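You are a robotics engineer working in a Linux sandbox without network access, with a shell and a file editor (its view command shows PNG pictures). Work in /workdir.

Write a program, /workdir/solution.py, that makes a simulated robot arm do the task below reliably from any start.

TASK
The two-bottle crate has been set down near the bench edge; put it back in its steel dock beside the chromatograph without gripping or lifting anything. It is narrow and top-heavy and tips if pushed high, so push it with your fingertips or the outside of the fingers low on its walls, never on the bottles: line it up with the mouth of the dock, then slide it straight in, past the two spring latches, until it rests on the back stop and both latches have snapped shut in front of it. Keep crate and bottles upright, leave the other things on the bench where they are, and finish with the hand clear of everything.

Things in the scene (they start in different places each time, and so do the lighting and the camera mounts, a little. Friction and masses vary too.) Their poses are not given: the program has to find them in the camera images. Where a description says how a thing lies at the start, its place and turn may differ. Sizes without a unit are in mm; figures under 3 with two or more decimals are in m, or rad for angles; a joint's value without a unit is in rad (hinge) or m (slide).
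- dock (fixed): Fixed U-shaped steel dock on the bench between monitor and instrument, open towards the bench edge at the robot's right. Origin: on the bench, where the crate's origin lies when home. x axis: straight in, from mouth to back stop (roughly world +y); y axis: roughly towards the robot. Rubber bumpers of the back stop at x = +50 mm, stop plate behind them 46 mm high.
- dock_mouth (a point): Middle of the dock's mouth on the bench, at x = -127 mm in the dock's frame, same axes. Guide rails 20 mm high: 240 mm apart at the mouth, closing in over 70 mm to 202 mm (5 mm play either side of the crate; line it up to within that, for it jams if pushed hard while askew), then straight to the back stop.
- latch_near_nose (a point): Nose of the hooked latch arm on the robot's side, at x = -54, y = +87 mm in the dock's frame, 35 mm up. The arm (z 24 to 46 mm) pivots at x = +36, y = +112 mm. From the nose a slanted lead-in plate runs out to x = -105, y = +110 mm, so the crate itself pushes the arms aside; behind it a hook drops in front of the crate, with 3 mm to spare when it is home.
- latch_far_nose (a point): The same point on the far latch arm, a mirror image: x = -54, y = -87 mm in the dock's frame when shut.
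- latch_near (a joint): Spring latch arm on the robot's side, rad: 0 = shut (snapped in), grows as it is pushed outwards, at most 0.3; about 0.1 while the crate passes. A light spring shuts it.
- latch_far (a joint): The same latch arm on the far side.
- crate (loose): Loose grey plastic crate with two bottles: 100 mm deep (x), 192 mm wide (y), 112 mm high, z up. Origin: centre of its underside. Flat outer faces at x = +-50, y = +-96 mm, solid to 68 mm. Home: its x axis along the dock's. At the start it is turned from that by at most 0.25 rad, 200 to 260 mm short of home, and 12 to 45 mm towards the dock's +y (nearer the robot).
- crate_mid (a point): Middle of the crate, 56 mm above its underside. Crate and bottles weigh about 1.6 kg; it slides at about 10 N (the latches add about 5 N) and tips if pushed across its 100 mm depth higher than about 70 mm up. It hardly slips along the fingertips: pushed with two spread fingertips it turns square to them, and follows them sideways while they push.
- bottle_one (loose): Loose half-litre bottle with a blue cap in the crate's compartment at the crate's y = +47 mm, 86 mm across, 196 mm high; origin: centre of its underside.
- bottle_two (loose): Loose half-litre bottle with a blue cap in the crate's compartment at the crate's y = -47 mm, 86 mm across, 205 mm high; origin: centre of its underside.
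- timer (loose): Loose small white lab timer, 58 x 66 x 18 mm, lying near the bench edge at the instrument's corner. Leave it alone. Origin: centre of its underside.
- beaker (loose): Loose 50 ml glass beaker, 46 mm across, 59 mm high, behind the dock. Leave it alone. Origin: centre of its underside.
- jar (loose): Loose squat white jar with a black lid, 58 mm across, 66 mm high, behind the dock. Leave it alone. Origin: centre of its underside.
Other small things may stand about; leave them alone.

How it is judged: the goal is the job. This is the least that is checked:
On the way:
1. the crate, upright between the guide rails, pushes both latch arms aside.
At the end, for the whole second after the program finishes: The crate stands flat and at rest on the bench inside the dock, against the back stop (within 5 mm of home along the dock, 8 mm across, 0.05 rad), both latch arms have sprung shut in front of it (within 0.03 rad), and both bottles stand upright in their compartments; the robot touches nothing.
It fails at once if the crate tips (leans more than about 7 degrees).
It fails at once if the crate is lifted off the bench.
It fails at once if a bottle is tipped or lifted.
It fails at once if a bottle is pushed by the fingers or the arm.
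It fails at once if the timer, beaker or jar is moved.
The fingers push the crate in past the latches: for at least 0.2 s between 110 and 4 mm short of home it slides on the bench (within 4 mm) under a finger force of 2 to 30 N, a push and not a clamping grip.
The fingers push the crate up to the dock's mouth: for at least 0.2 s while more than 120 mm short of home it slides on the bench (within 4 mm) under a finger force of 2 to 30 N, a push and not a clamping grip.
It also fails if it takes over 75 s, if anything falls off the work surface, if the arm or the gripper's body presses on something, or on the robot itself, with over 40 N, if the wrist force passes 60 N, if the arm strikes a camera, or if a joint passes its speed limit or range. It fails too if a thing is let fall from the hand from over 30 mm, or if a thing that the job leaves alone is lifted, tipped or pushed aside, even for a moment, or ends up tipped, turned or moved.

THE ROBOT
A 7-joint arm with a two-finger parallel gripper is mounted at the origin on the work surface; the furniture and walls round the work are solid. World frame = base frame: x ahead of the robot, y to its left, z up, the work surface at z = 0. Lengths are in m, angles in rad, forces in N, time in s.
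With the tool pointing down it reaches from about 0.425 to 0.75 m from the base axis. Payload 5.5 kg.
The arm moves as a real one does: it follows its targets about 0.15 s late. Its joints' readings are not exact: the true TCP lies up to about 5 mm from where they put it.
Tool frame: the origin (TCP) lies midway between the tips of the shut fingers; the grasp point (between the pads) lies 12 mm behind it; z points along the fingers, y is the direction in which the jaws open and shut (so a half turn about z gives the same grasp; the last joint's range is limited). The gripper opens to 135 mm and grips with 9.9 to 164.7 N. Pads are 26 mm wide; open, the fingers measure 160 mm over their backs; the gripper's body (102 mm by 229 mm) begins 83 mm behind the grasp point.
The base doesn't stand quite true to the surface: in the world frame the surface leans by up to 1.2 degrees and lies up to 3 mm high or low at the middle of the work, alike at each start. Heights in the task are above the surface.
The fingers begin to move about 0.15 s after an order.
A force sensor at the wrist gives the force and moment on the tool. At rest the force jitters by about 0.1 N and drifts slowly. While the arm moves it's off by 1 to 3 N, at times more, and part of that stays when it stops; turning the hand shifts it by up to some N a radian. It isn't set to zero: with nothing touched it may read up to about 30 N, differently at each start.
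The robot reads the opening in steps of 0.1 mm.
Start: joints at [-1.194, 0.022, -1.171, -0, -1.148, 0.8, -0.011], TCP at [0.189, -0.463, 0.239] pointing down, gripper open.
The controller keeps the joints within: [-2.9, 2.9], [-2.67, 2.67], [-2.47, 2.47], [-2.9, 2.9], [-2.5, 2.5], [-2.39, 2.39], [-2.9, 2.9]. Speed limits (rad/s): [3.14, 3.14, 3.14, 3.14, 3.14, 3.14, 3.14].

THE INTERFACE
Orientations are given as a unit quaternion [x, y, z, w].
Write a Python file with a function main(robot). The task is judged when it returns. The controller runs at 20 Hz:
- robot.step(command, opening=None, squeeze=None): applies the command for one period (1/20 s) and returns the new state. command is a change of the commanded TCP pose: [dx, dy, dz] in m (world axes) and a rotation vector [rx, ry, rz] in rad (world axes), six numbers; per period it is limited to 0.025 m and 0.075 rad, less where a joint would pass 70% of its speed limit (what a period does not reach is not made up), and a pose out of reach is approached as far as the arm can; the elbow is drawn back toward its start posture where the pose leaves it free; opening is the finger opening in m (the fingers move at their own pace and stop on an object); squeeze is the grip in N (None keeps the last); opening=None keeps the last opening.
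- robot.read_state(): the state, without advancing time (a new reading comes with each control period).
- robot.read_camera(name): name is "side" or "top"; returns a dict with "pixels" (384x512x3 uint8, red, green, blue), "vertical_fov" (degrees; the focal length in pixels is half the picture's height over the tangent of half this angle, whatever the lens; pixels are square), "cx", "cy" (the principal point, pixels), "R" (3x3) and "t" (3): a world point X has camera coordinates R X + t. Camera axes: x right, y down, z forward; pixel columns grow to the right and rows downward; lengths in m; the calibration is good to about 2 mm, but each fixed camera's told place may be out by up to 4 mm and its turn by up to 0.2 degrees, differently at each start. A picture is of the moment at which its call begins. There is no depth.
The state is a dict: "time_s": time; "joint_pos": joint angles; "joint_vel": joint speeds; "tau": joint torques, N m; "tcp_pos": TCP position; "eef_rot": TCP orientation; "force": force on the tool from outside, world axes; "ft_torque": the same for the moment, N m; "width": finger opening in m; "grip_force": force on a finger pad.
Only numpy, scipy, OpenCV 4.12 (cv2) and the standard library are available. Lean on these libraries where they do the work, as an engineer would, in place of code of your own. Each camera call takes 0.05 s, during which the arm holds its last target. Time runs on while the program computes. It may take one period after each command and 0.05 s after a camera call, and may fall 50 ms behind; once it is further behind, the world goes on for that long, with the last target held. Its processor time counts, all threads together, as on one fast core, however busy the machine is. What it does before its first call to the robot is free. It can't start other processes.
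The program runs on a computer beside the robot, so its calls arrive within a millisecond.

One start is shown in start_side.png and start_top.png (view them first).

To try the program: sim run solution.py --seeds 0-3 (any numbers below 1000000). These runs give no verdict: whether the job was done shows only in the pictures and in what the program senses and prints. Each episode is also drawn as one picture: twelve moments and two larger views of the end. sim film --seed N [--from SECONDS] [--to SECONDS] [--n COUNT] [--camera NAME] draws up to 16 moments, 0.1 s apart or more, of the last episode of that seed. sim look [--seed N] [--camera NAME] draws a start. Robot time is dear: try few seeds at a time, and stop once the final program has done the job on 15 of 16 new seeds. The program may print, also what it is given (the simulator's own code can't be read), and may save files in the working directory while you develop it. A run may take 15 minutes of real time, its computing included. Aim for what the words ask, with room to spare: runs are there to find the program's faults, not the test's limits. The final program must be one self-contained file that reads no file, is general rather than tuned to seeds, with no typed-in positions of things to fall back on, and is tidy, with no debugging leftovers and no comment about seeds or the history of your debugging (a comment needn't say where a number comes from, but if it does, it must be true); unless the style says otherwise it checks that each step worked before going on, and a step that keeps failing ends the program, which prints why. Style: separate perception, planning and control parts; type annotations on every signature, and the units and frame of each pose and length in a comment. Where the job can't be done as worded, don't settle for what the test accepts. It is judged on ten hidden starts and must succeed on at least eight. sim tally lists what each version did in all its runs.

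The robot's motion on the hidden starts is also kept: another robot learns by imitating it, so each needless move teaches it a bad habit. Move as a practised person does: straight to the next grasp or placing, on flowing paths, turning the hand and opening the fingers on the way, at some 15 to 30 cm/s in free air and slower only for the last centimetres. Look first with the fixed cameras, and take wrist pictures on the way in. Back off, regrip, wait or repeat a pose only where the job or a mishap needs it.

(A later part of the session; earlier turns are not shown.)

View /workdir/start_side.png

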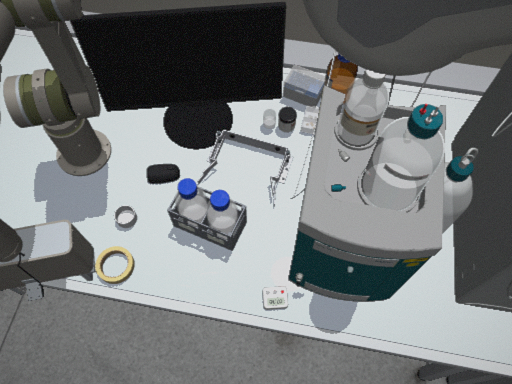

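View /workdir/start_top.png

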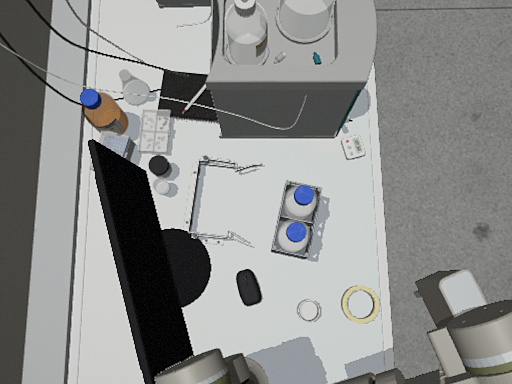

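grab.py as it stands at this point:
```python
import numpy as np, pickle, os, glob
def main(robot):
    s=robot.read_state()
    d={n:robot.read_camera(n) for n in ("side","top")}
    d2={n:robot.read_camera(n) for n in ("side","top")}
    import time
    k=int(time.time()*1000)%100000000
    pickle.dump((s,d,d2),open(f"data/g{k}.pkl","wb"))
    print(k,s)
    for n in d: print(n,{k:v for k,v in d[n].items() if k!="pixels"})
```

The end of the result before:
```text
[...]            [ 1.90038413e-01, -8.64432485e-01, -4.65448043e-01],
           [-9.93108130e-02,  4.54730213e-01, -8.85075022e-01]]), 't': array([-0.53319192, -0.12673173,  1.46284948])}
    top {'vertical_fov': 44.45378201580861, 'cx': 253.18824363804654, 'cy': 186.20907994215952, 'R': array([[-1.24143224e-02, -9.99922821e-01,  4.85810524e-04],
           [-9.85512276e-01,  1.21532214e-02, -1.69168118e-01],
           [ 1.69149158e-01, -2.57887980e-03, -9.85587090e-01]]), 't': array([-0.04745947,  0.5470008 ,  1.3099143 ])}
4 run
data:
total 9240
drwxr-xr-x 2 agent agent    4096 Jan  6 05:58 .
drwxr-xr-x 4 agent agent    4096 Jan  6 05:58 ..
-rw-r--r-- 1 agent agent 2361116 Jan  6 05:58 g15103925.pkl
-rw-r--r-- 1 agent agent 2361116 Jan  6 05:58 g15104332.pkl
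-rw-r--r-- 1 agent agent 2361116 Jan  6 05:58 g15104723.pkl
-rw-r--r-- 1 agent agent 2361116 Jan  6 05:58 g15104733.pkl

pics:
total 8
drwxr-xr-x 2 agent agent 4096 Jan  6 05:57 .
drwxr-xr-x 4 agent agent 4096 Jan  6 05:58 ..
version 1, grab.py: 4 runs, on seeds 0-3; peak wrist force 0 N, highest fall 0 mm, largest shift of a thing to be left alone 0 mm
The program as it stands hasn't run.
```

```bash
cd /workdir; cat > view.py <<'E'
import numpy as np, pickle, glob, cv2
fs=sorted(glob.glob('data/g*.pkl'))
def rect(c,z,x0=0.25,x1=0.8,y0=-0.42,y1=0.2,res=0.0007):
    f=192/np.tan(np.radians(c['vertical_fov'])/2)
    X,Y=np.meshgrid(np.arange(x0,x1,res),np.arange(y1,y0,-res))
    P=np.stack([X,Y,np.full_like(X,z)],-1)@c['R'].T+c['t']
    return cv2.remap(c['pixels'],(f*P[...,0]/P[...,2]+c['cx']).astype('f4'),(f*P[...,1]/P[...,2]+c['cy']).astype('f4'),cv2.INTER_CUBIC)
s,d,d2=pickle.load(open(fs[0],'rb'))
print([np.std(d[n]['pixels'].astype(float)-d2[n]['pixels']) for n in d],[ -d[n]['R'].T@d[n]['t'] for n in d])
cv2.imwrite('a.png',cv2.resize(d['top']['pixels'][130:290,160:350,::-1],None,fx=7,fy=7,interpolation=cv2.INTER_CUBIC))
cv2.imwrite('b.png',cv2.resize(d['side']['pixels'][110:270,140:330,::-1],None,fx=7,fy=7,interpolation=cv2.INTER_CUBIC))
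ims=[]
for f in fs:
    s,d,d2=pickle.load(open(f,'rb'))
    ims.append(np.vstack([d['top']['pixels'],d['side']['pixels']]))
cv2.imwrite('c.png',np.hstack(ims)[...,::-1])
E
python3 view.py
```

View /workdir/a.png

View /workdir/b.png

View /workdir/c.png

```text
[np.float64(3.792268129550928), np.float64(2.224003964565495)] [array([ 0.69033833, -0.65608057,  1.22197367]), array([ 0.31445491, -0.03228492,  1.36442139])]
```

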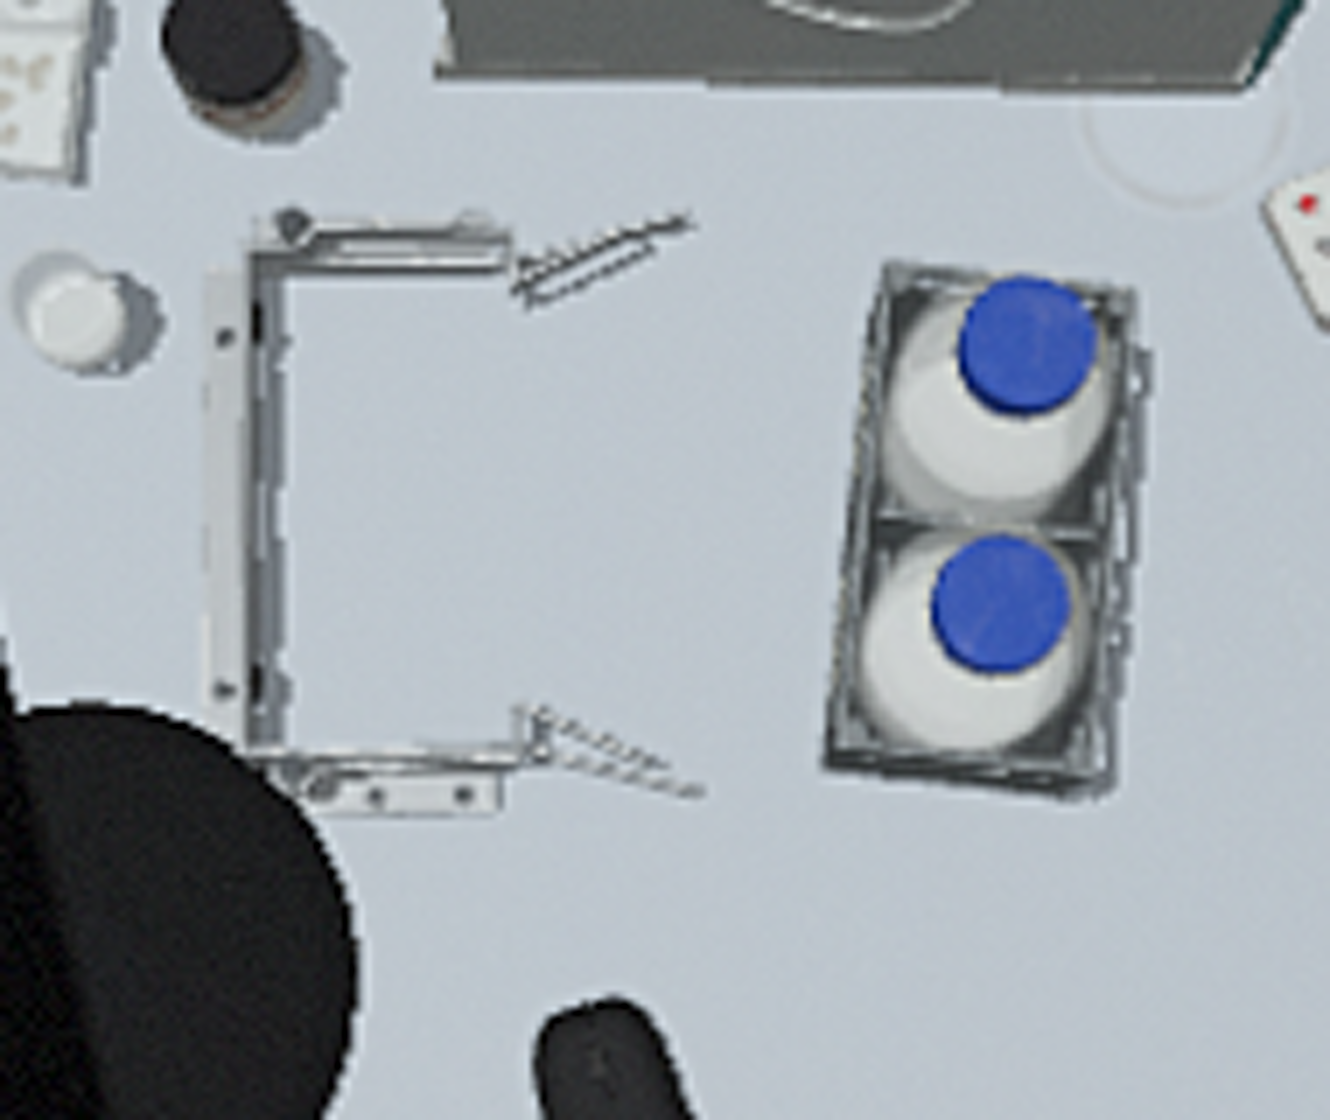

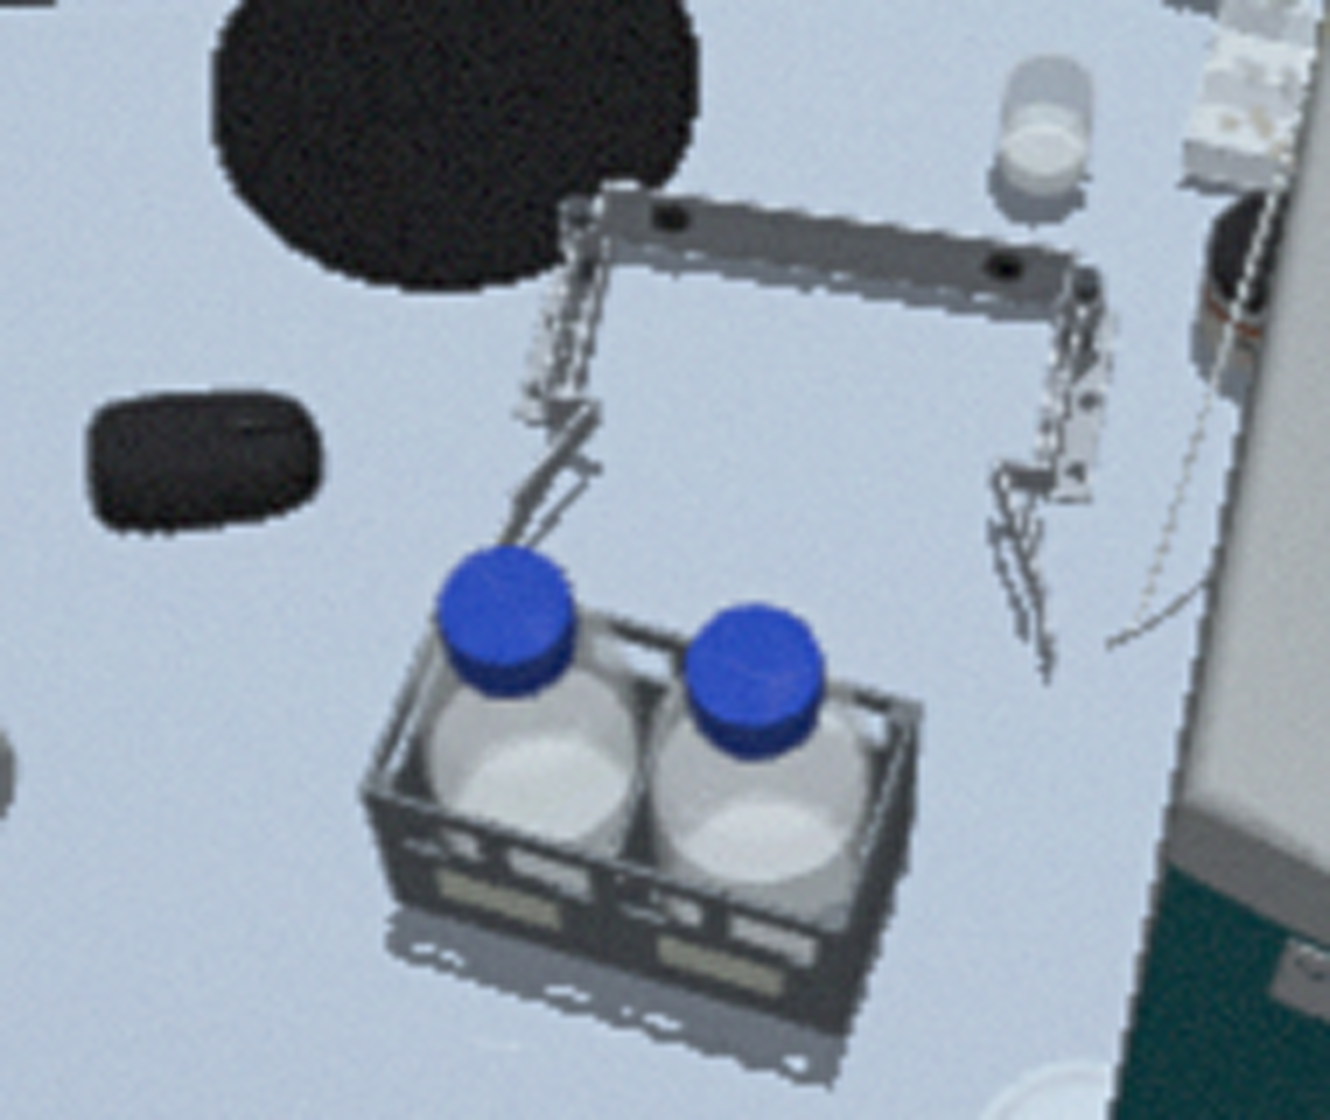

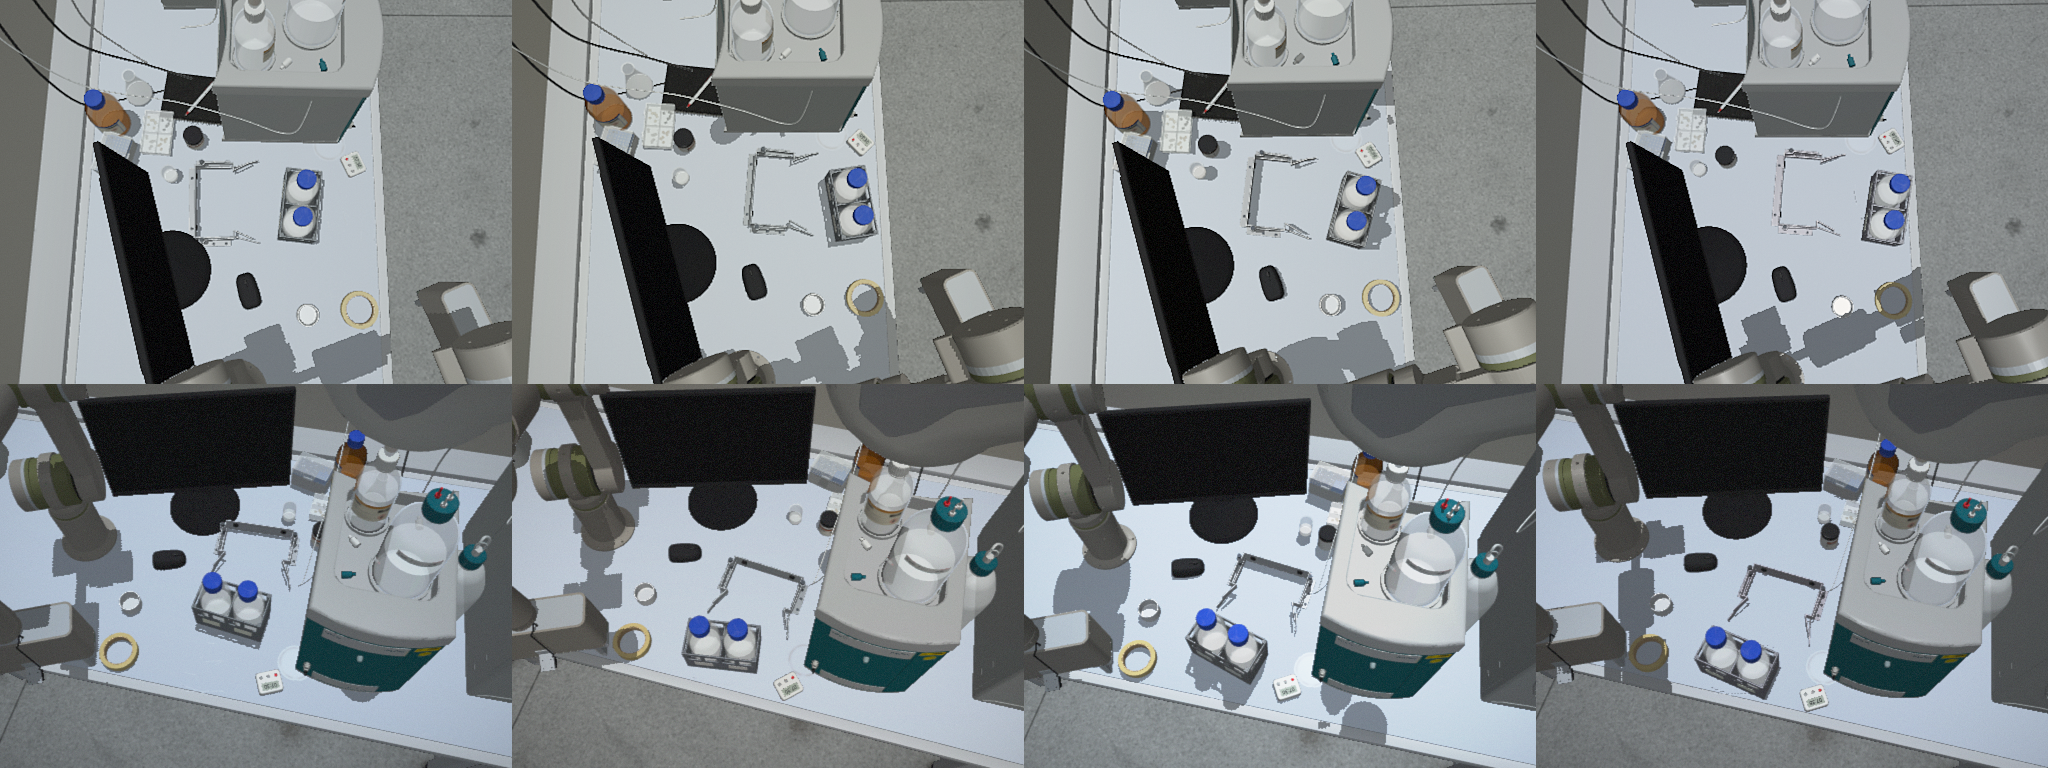

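```bash
cd /workdir; mkdir -p d; i=0; for f in data/g*.pkl; do mv $f d/s$i.pkl; i=$((i+1)); done; for s in $(seq 4 19); do sim run grab.py --seeds $s >/dev/null; mv data/g*.pkl d/s$s.pkl; done; ls d pics; sim look --seed 2; sim look --seed 2 --camera xx; ls pics
```

```text
d:
s0.pkl
s1.pkl
s10.pkl
s11.pkl
s12.pkl
s13.pkl
s14.pkl
s15.pkl
s16.pkl
s17.pkl
s18.pkl
s19.pkl
s2.pkl
s3.pkl
s4.pkl
s5.pkl
s6.pkl
s7.pkl
s8.pkl
s9.pkl

pics:
picture: /workdir/pics/look_1.png
look_1.png
refused: cameras: side, top
```

```bash
cd /workdir; cat > lib.py <<'E'
import numpy as np, pickle, cv2
def load(i):
    s,d,d2=pickle.load(open(f'd/s{i}.pkl','rb')); return d,d2
def foc(c): return 192/np.tan(np.radians(c['vertical_fov'])/2)
def proj(c,X):
    P=X@c['R'].T+c['t']; f=foc(c)
    return np.stack([f*P[...,0]/P[...,2]+c['cx'],f*P[...,1]/P[...,2]+c['cy']],-1)
def back(c,uv,z):
    uv=np.asarray(uv,float);f=foc(c);C=-c['R'].T@c['t']
    r=np.stack([(uv[...,0]-c['cx'])/f,(uv[...,1]-c['cy'])/f,np.ones(uv.shape[:-1])],-1)@c['R']
    return C+r*((z-C[2])/r[...,2])[...,None]
def rect(c,z,x0=0.3,x1=0.8,y0=-0.45,y1=0.2,res=0.002):
    X,Y=np.meshgrid(np.arange(x0,x1,res),np.arange(y1,y0,-res))
    u=proj(c,np.stack([X,Y,np.full_like(X,z)],-1)).astype('f4')
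    return cv2.remap(c['pixels'],u[...,0],u[...,1],cv2.INTER_CUBIC)
E
cat > v2.py <<'E'
from lib import *
for n in ('top','side'):
    ims=[rect(load(i)[0][n],0.02,res=0.0017) for i in range(20)]
    cv2.imwrite(n+'.png',np.vstack([np.hstack(ims[k:k+5]) for k in range(0,20,5)])[...,::-1])
E
python3 v2.py
```

View /workdir/top.png

View /workdir/side.png

View /workdir/pics/look_1.png

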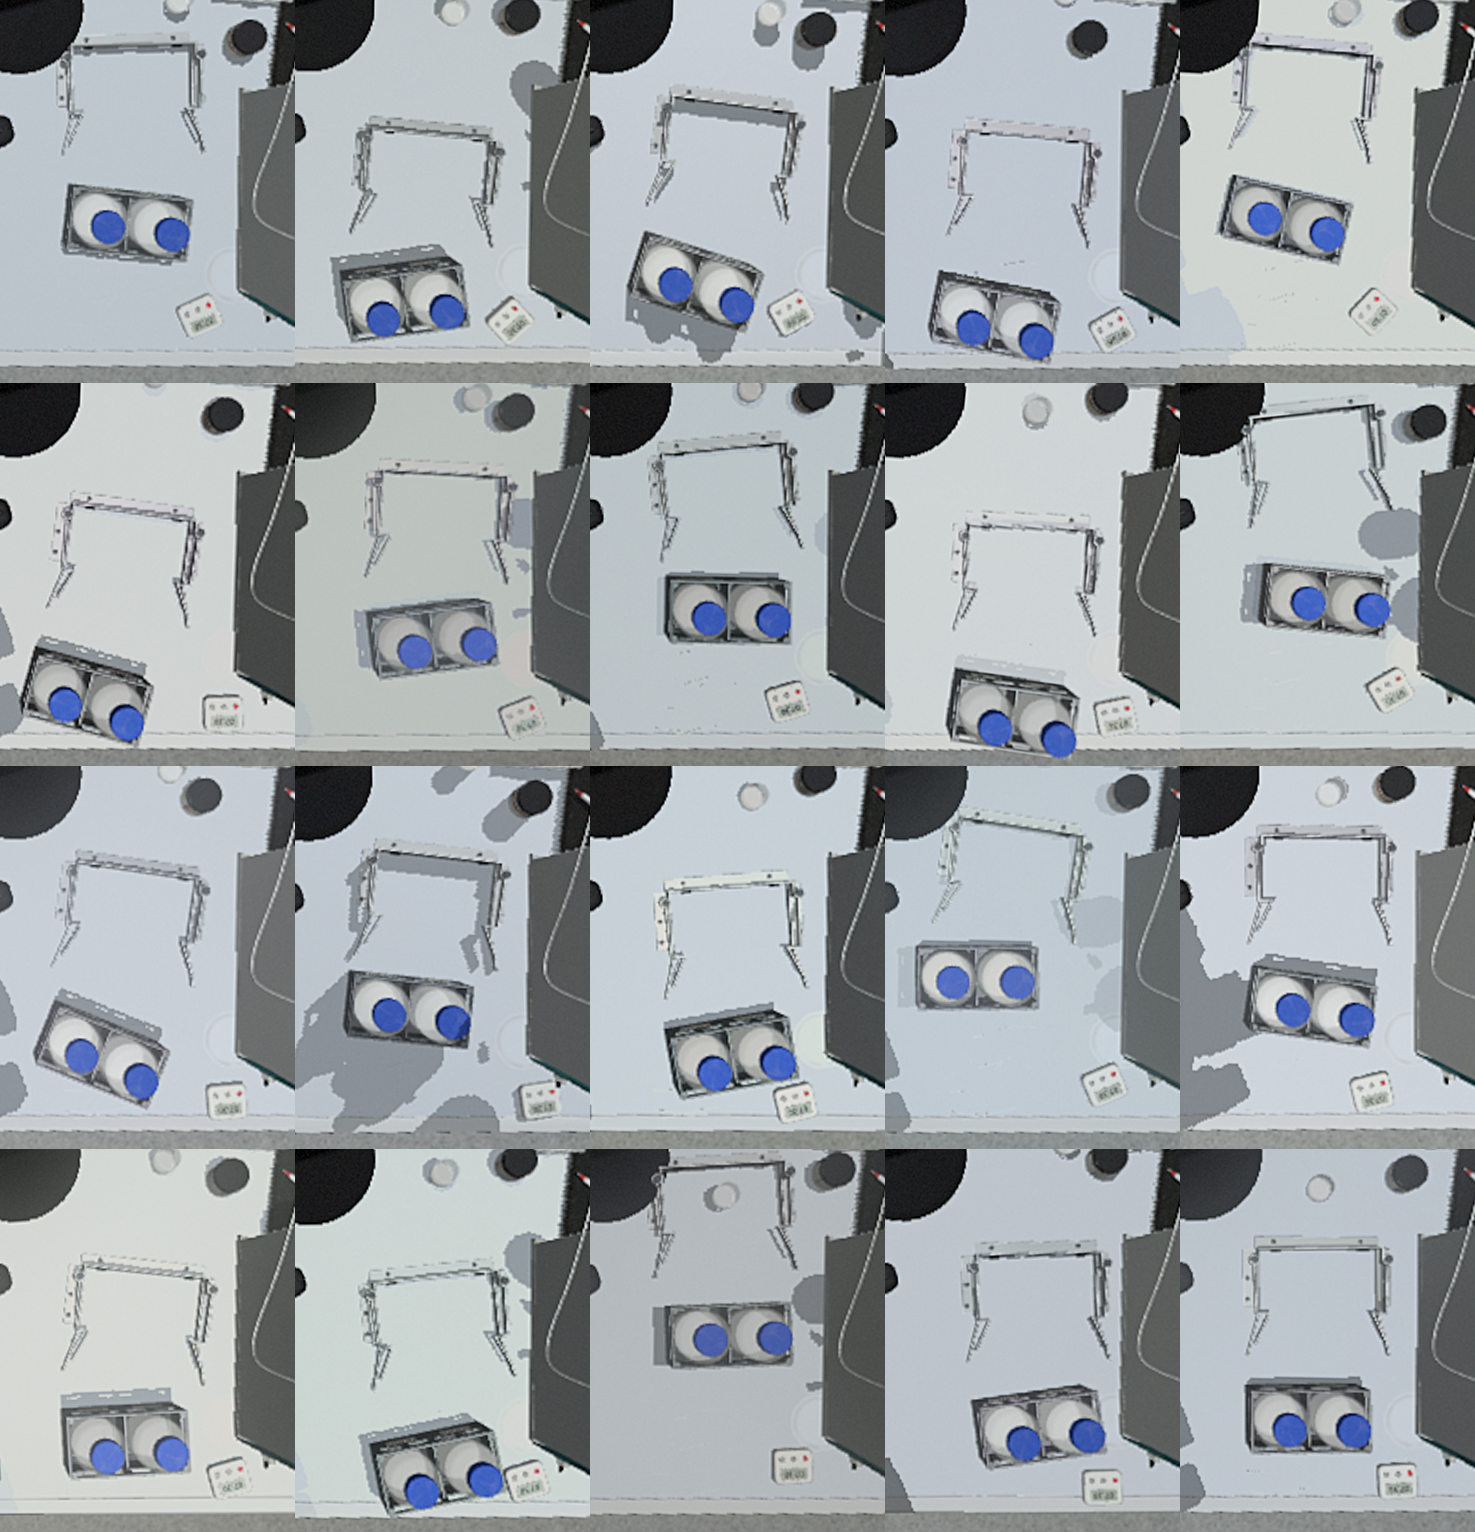

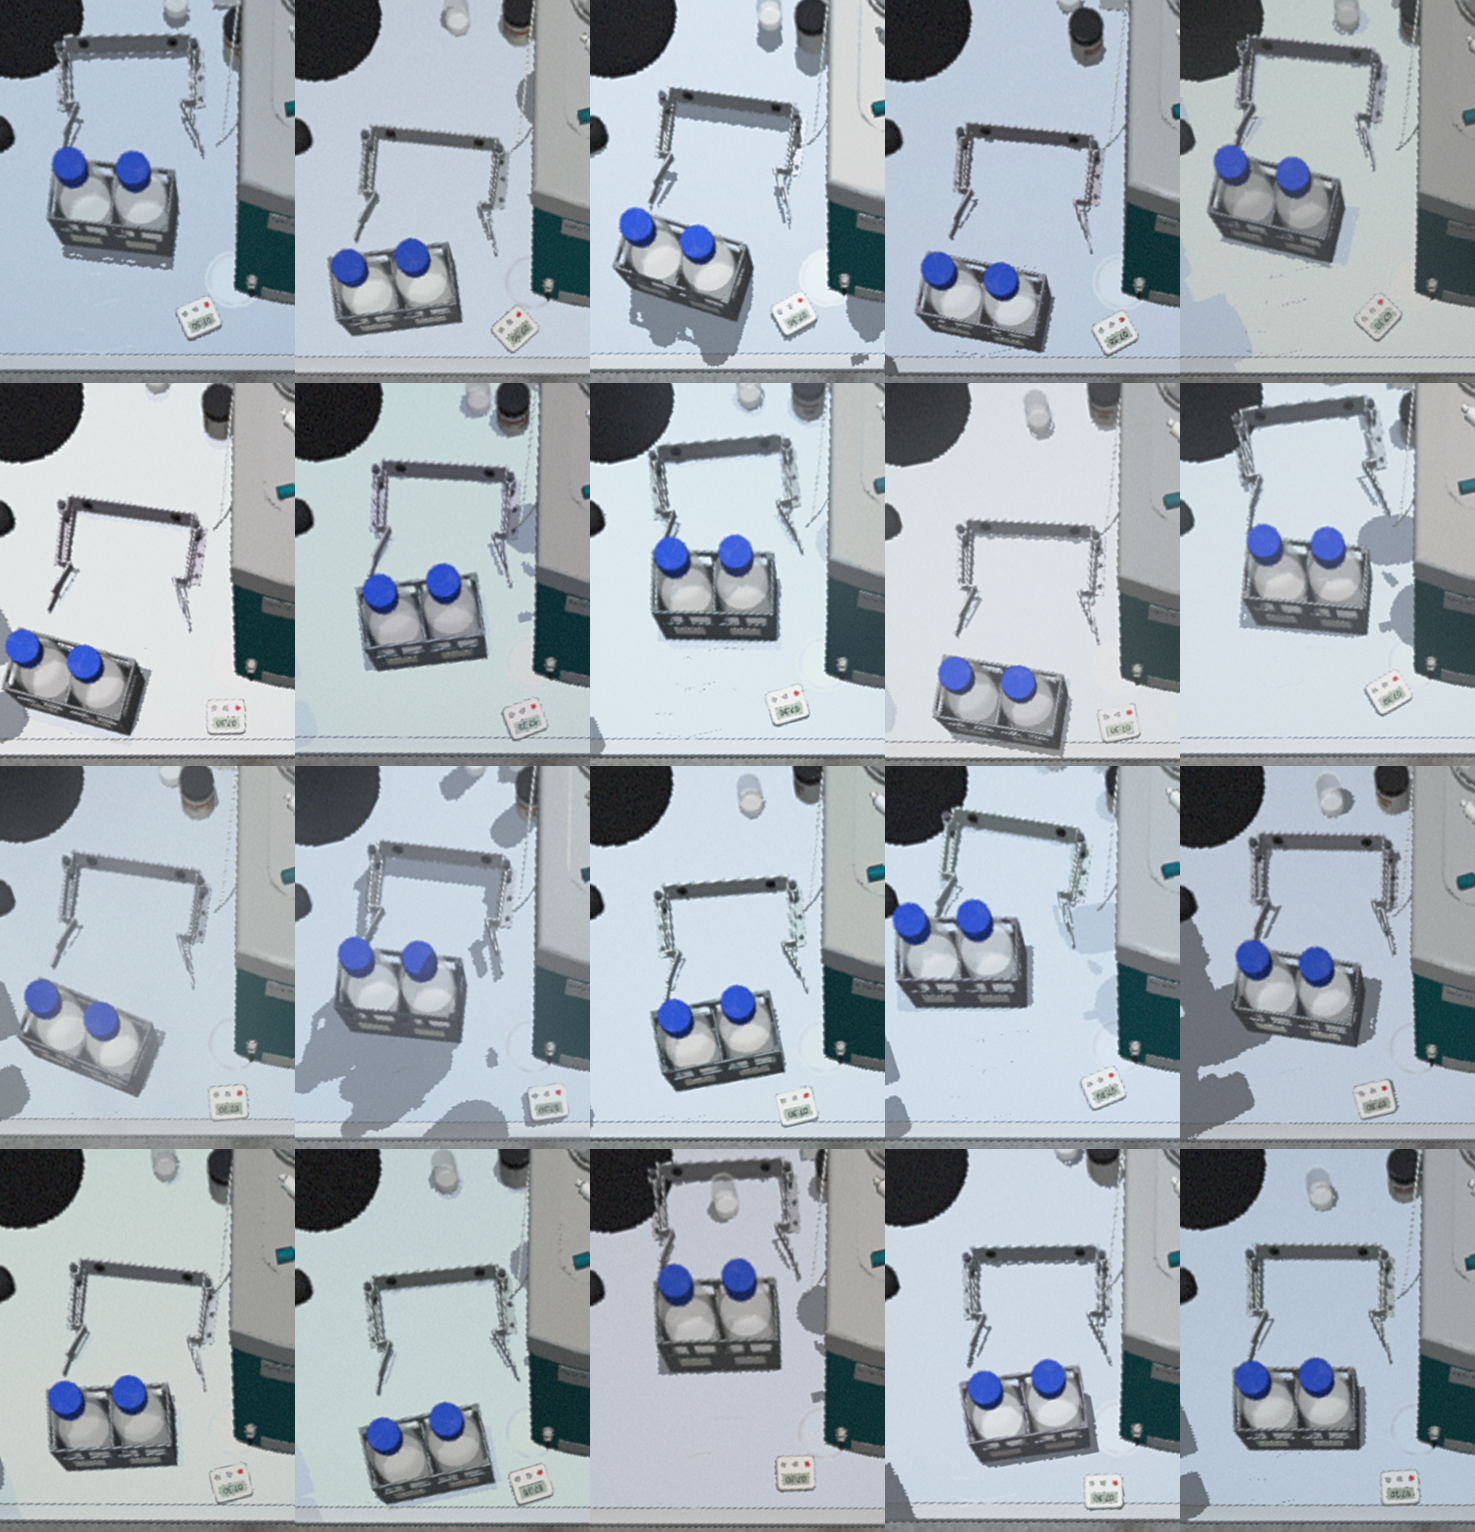

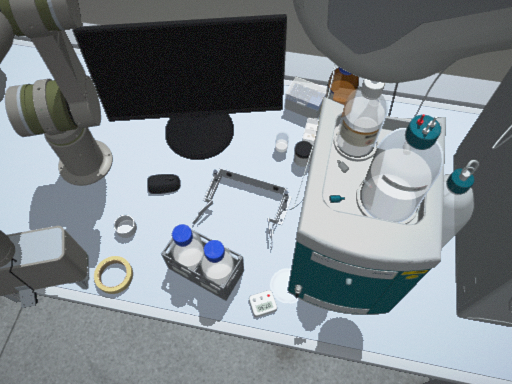

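```bash
cd /workdir; cat > boot.py <<'E'
from lib import *
from scipy import ndimage as ni, optimize as op
def caps(c):
    p=c['pixels'].astype(float); m=((p[...,2]-np.maximum(p[...,0],p[...,1]))>0.3*p[...,2])&(p[...,2]>50)
    n,l,st,ce=cv2.connectedComponentsWithStats(m.astype('u1'))
    P=[back(c,ce[k],0.19) for k in range(1,n) if st[k,4]>100]
    P=[q for q in P if q[1]<0.1]
    return np.array(sorted(P,key=lambda q:q[0]))
def tf(p,X):
    c,s=np.cos(p[2]),np.sin(p[2]);X=np.asarray(X,float)
    return np.stack([p[0]+c*X[...,0]-s*X[...,1],p[1]+s*X[...,0]+c*X[...,1],X[...,2]],-1)
def samp(im,c,X):
    u=proj(c,X); return ni.map_coordinates(im,[u[...,1],u[...,0]],order=1)
if __name__=='__main__':
  out=[]
  for i in range(20):
    d,_=load(i); a=caps(d['top']); b=caps(d['side'])
    m=a.mean(0); v=a[0]-a[1]; yaw=np.arctan2(v[1],v[0])-np.pi/2
    c=d['side']; g=np.log(c['pixels'].astype('f4').mean(2)+5)
    G=cv2.GaussianBlur(g,(0,0),0.8)
    ys=np.linspace(-.09,.09,19)
    on=np.array([[.053,y,.023] for y in ys]); up=on+[.02,0,0]; 
    bum=np.array([[.05,s*.076,.028] for s in(-1,1)])
    def sc(p):
        return (samp(G,c,tf(p,up))-samp(G,c,tf(p,on))).clip(-.5,.6).mean()+ (0.5*samp(G,c,tf(p,bum+[0,.012,0]))+0.5*samp(G,c,tf(p,bum-[0,.012,0]))-samp(G,c,tf(p,bum))).min()
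    best=max(((sc(p),p) for p in [(x,y,t) for x in np.arange(.49,.57,.005) for y in np.arange(m[1]+.19,m[1]+.28,.005) for t in np.pi/2+np.arange(-.2,.21,.04)]),key=lambda z:z[0])
    r=op.minimize(lambda p:-sc(p),best[1],method='Nelder-Mead',options=dict(initial_simplex=np.array(best[1])+np.vstack([np.zeros(3),np.diag([.003,.003,.02])]),xatol=1e-5))
    print(i,np.round(m,3),round(yaw,3),np.round(b.mean(0)-m,4),round(np.linalg.norm(v),4),np.round(r.x,4),round(r.fun,2))
    out.append((np.array([m[0],m[1],yaw]),r.x))
  pickle.dump(out,open('boot.pkl','wb'))
E
python3 boot.py
cat > avg.py <<'E'
from boot import *
import sys
P=pickle.load(open(sys.argv[1],'rb')); k=int(sys.argv[2]); zs=eval(sys.argv[3]); ext=eval(sys.argv[4])
rows=[]
for n in ('top','side'):
  row=[]
  for z in zs:
    res=0.0004
    Y,X=np.meshgrid(np.arange(ext[2],-ext[2],-res),np.arange(ext[1],ext[0],-res))
    acc=[]
    for i in range(len(P)):
        c=load(i)[0][n]; p=P[i][k] if not isinstance(P[i][k],dict) else P[i][k][n]
        dz=p[3] if len(p)>3 else 0
        u=proj(c,tf(p,np.stack([X,Y,np.full_like(X,z+dz)],-1))).astype('f4')
        im=cv2.remap(c['pixels'].astype('f4'),u[...,0],u[...,1],cv2.INTER_CUBIC); acc.append(im/np.percentile(im,80,axis=(0,1))*210)
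    im=np.mean(acc,0).clip(0,255).astype('u1').copy()
    for x in np.arange(-.2,.2,.01):
        r=int(round((ext[1]-x)/res)); cv2.line(im,(0,r),(14 if round(x*100)%5==0 else 6,r),(255,0,0)); 
        cc=int(round((ext[2]-x)/res)); cv2.line(im,(cc,0),(cc,14 if round(x*100)%5==0 else 6),(255,0,0))
    row.append(im)
  rows.append(np.hstack(row))
cv2.imwrite('a.png',np.vstack(rows)[...,::-1])
E
python3 avg.py boot.pkl 1 "[0.003,0.046]" "[-.14,.1,.15]"
```

View /workdir/a.png

```text
0 [ 0.509 -0.171  0.19 ] 1.453 [-0.0058  0.0037  0.    ] 0.0956 [0.5204 0.0722 1.5992] -1.47
1 [ 0.48  -0.299  0.19 ] -4.597 [ 0.0023 -0.004   0.    ] 0.0956 [ 0.5337 -0.0882  1.4714] -1.4
2 [ 0.472 -0.269  0.19 ] 1.254 [-0.0017  0.0053  0.    ] 0.0956 [ 0.5363 -0.0262  1.4389] -1.43
3 [ 0.48  -0.329  0.19 ] 1.367 [-0.0009  0.0051  0.    ] 0.0956 [ 0.5424 -0.0855  1.4786] -1.32
4 [ 0.474 -0.166  0.19 ] 1.329 [ 0.0012 -0.0004  0.    ] 0.0954 [0.5197 0.0588 1.4858] -0.86
5 [ 0.442 -0.323  0.19 ] 1.287 [-0.003   0.0027  0.    ] 0.0955 [ 0.519  -0.0729  1.4361] -1.52
6 [ 0.526 -0.227  0.19 ] -4.599 [-0.0002  0.0063  0.    ] 0.0962 [ 0.5536 -0.0028  1.5135] -1.43
7 [ 0.527 -0.18   0.19 ] 1.548 [-0.0049  0.0026  0.    ] 0.0956 [0.5252 0.0349 1.6564] -0.81
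8 [ 0.509 -0.351  0.19 ] 1.397 [-0.0018  0.0002  0.    ] 0.0956 [ 0.5446 -0.1023  1.5292] -0.87
9 [ 0.537 -0.163  0.19 ] 1.468 [-0.0091  0.0025  0.    ] 0.0958 [0.5188 0.0974 1.7198] -0.88
10 [ 0.466 -0.281  0.19 ] 1.173 [-0.0053  0.0082  0.    ] 0.0958 [ 0.5245 -0.0249  1.4292] -0.78
11 [ 0.486 -0.206  0.19 ] 1.458 [0.0053 0.0035 0.    ] 0.0956 [ 0.5448 -0.0029  1.462 ] -0.91
12 [ 0.532 -0.281  0.19 ] -4.546 [-0.0037  0.001   0.    ] 0.0953 [ 0.5379 -0.0619  1.6526] -1.62
13 [ 0.451 -0.154  0.19 ] 1.57 [-0.0069  0.0027  0.    ] 0.0959 [0.517  0.0439 1.4091] -1.53
14 [ 0.514 -0.201  0.19 ] 1.415 [-0.0004 -0.0061  0.    ] 0.0958 [0.5417 0.0168 1.5498] -1.58
15 [ 0.507 -0.288  0.19 ] -4.672 [-0.0044  0.0024  0.    ] 0.096 [ 0.5402 -0.0644  1.4685] -1.6
16 [ 0.534 -0.332  0.19 ] -4.522 [0.0008 0.0024 0.    ] 0.0955 [ 0.5456 -0.0712  1.6837] -1.4
17 [ 0.529 -0.111  0.19 ] -4.683 [-0.0007 -0.0055  0.    ] 0.0954 [0.5266 0.112  1.6238] -1.38
18 [ 0.552 -0.264  0.19 ] -4.583 [-0.0043  0.0007  0.    ] 0.0948 [ 0.5558 -0.0307  1.5877] -1.46
19 [ 0.51 -0.25  0.19] 1.563 [-0.0013 -0.0036  0.    ] 0.0957 [ 0.5372 -0.0284  1.5703] -1.52
```

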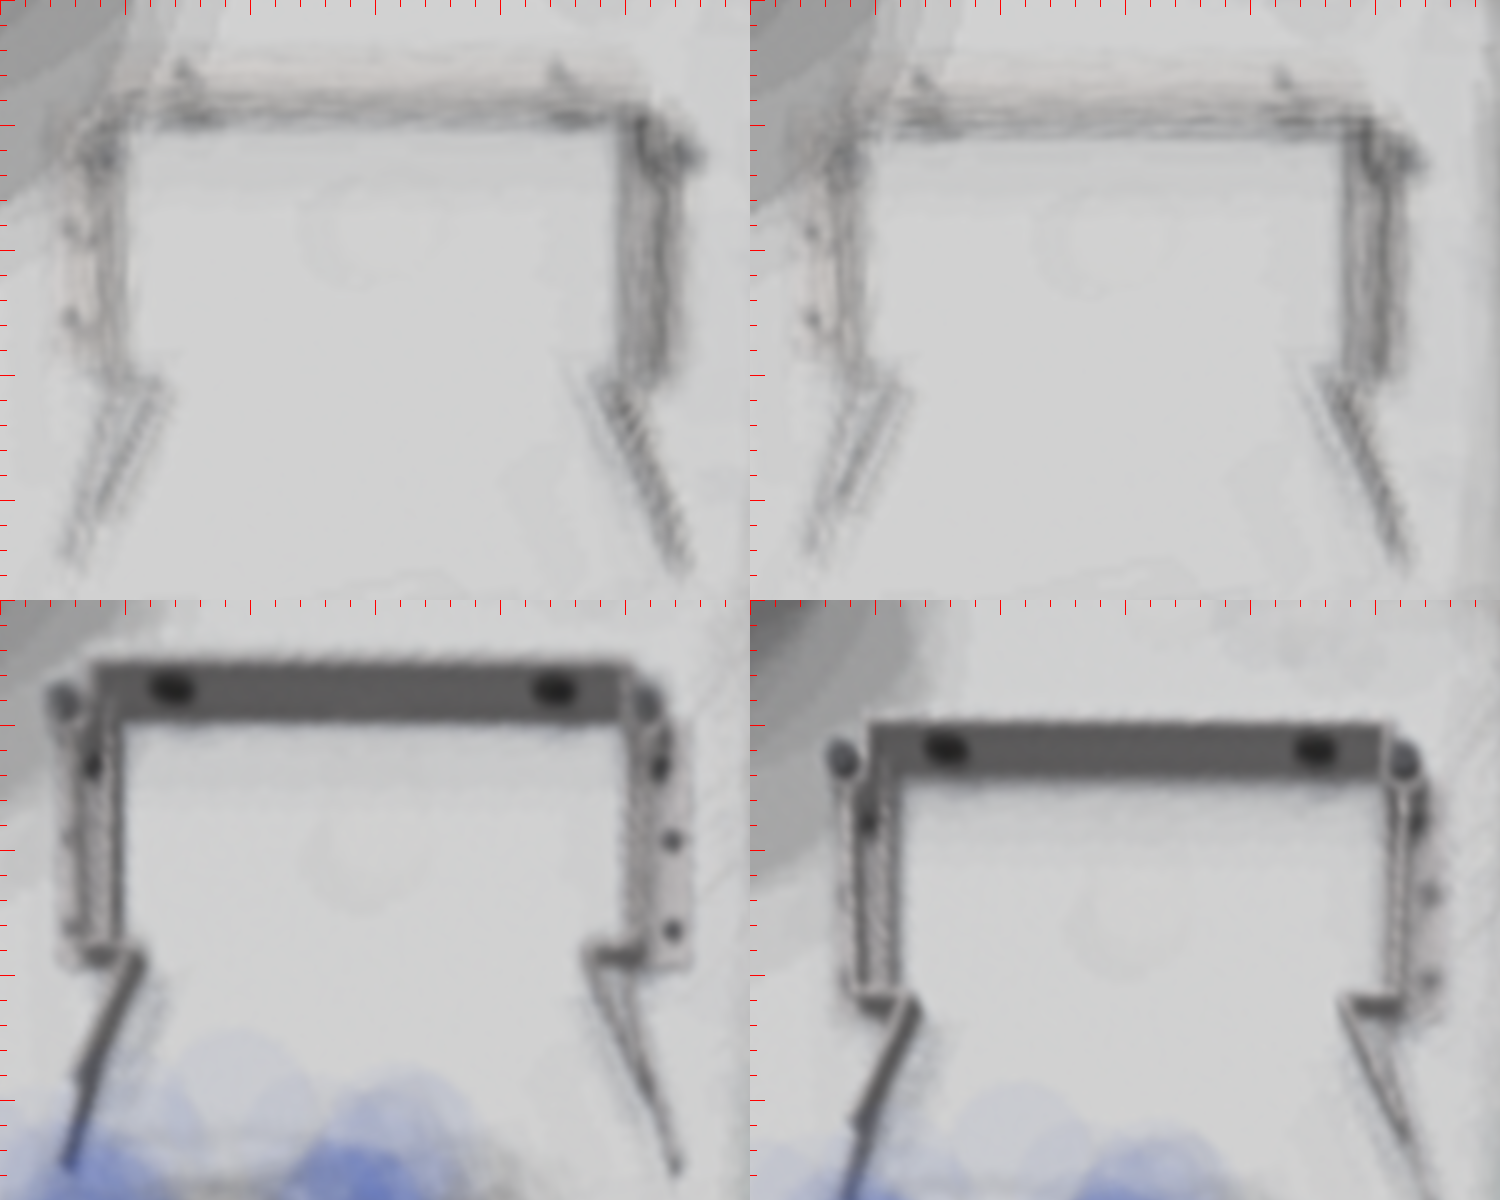

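```bash
cd /workdir; cat > boot2.py <<'E'
from boot import *
out=[]
def capuv(c):
    p=c['pixels'].astype(float); m=((p[...,2]-np.maximum(p[...,0],p[...,1]))>0.3*p[...,2])&(p[...,2]>50)
    n,l,st,ce=cv2.connectedComponentsWithStats(m.astype('u1'))
    P=[(ce[k],st[k,4]) for k in range(1,n) if st[k,4]>100 and back(c,ce[k],.19)[1]<.1]
    return sorted(P,key=lambda q:back(c,q[0],.19)[0])
Z=[]
for i in range(20):
    d,_=load(i); o={}
    for n in d:
        u=capuv(d[n]); a=back(d[n],u[0][0],.184); b=back(d[n],u[1][0],.193)
        m=(a+b)/2;v=a-b;o[n]=np.array([m[0],m[1],(np.arctan2(v[1],v[0])-np.pi/2)%(2*np.pi),np.hypot(*v[:2]),u[0][1],u[1][1]])
    T=[]
    for k in (0,1):
        r=op.least_squares(lambda X:np.concatenate([proj(d[n],X)-capuv(d[n])[k][0] for n in d]),[.5,-.2,.2]);T.append(r.x)
    Z.append(T)
    print(i,np.round(o['top'],4),np.round(o['side']-o['top'],4),np.round([T[0][2],T[1][2]],4))
    out.append(({n:o[n][:3] for n in o},))
print(np.mean(Z,0),np.std(np.array(Z)[:,1,2]-np.array(Z)[:,0,2]))
pickle.dump(out,open('boot2.pkl','wb'))
E
python3 boot2.py; python3 avg.py boot2.pkl 0 "[0.0,0.112]" "[-.13,.13,.15]"
```

View /workdir/a.png

```text
0 [ 5.0940e-01 -1.7160e-01  1.4629e+00  9.4100e-02  3.0500e+02  3.0600e+02] [-6.3e-03  4.6e-03 -3.7e-03  3.0e-04  3.5e+01  4.5e+01] [0.1948 0.2031]
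1 [ 4.8020e-01 -2.9920e-01  1.7079e+00  9.4800e-02  3.2600e+02  3.2600e+02] [ 1.7e-03 -3.2e-03 -8.5e-03 -1.0e-04  3.6e+01  4.2e+01] [0.1789 0.1868]
2 [ 4.7250e-01 -2.6950e-01  1.2662e+00  9.4000e-02  3.0400e+02  3.0200e+02] [-2.2e-03  6.1e-03  1.5e-03 -1.0e-04  4.7e+01  6.8e+01] [0.1933 0.2026]
3 [ 4.7970e-01 -3.2890e-01  1.3861e+00  9.4100e-02  3.1800e+02  3.1400e+02] [-1.5e-03  5.9e-03 -8.5e-03  4.0e-04  5.3e+01  7.5e+01] [0.1936 0.2014]
4 [ 4.7420e-01 -1.6650e-01  1.3361e+00  9.4100e-02  3.0300e+02  3.1000e+02] [ 6.0e-04  4.0e-04  0.0e+00  8.0e-04 -1.1e+01  7.0e+00] [0.1845 0.1926]
5 [ 4.4170e-01 -3.2290e-01  1.3049e+00  9.4000e-02  3.1000e+02  3.0400e+02] [-3.7e-03  3.6e-03 -9.0e-04  8.0e-04  6.3e+01  8.8e+01] [0.1917 0.1999]
6 [ 5.2630e-01 -2.2720e-01  1.6988e+00  9.4800e-02  2.8700e+02  2.8700e+02] [-8.00e-04  7.10e-03 -1.07e-02 -1.00e-04  6.20e+01  6.40e+01] [0.1944 0.2021]
7 [ 5.2670e-01 -1.8000e-01  1.5593e+00  9.4100e-02  3.0500e+02  3.0300e+02] [-5.4e-03  3.6e-03 -4.5e-03  8.0e-04  4.1e+01  4.5e+01] [0.1928 0.2007]
8 [ 5.0920e-01 -3.5120e-01  1.4187e+00  9.3700e-02  3.1000e+02  3.0900e+02] [-2.4e-03  1.0e-03 -7.1e-03  1.3e-03  3.1e+01  5.8e+01] [0.1883 0.1952]
9 [ 5.3690e-01 -1.6300e-01  1.4746e+00  9.4000e-02  2.9100e+02  2.9300e+02] [-9.7e-03  3.4e-03  4.0e-03  3.0e-04  2.2e+01  3.5e+01] [0.1956 0.2047]
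10 [ 4.6610e-01 -2.8110e-01  1.1852e+00  9.4100e-02  2.8900e+02  2.9900e+02] [-5.90e-03  9.10e-03  2.05e-02  5.00e-04  3.90e+01  2.20e+01] [0.1998 0.21  ]
11 [ 4.8610e-01 -2.0610e-01  1.4692e+00  9.4100e-02  3.1300e+02  3.1300e+02] [ 4.7e-03  4.4e-03 -3.9e-03  4.0e-04  3.0e+01  3.0e+01] [0.186  0.1944]
12 [ 5.321e-01 -2.813e-01  1.758e+00  9.400e-02  3.040e+02  2.950e+02] [-4.30e-03  1.80e-03 -1.26e-02  9.00e-04  5.70e+01  7.20e+01] [0.1908 0.1976]
13 [ 4.5060e-01 -1.5370e-01  1.5779e+00  9.5000e-02  2.9100e+02  2.9600e+02] [-7.5e-03  3.6e-03 -9.4e-03  2.0e-04  5.3e+01  4.3e+01] [0.1948 0.2026]
14 [ 5.1360e-01 -2.0080e-01  1.4244e+00  9.4000e-02  3.0900e+02  3.1100e+02] [-1.0e-03 -5.3e-03 -4.1e-03 -1.0e-04  3.5e+01  4.5e+01] [0.1787 0.1873]
15 [ 5.0670e-01 -2.8810e-01  1.6306e+00  9.4600e-02  3.0600e+02  2.9100e+02] [-5.0e-03  3.2e-03 -8.5e-03 -2.0e-04  5.6e+01  7.5e+01] [0.1924 0.2005]
16 [ 5.3460e-01 -3.3240e-01  1.7872e+00  9.4300e-02  3.0200e+02  2.9600e+02] [ 2.00e-04  3.20e-03 -1.53e-02  4.00e-04  7.00e+01  7.30e+01] [0.1889 0.1957]
17 [ 5.2860e-01 -1.1150e-01  1.6072e+00  9.3900e-02  2.9100e+02  2.9600e+02] [-1.3e-03 -4.6e-03 -8.3e-03  6.0e-04  2.8e+01  2.5e+01] [0.18   0.1875]
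18 [ 5.5210e-01 -2.6400e-01  1.7193e+00  9.3100e-02  3.0400e+02  2.9700e+02] [-4.8e-03  1.5e-03 -9.8e-03  1.6e-03  4.1e+01  5.4e+01] [0.1911 0.1978]
19 [ 5.1010e-01 -2.5070e-01  1.5783e+00  9.4200e-02  2.9700e+02  2.9900e+02] [-1.8e-03 -2.8e-03 -1.0e-04  1.0e-04  7.1e+01  7.3e+01] [0.1819 0.1908]
[[ 0.45431721 -0.23941582  0.18962013]
 [ 0.54681602 -0.24439727  0.19766578]] 0.00087294429594678
```

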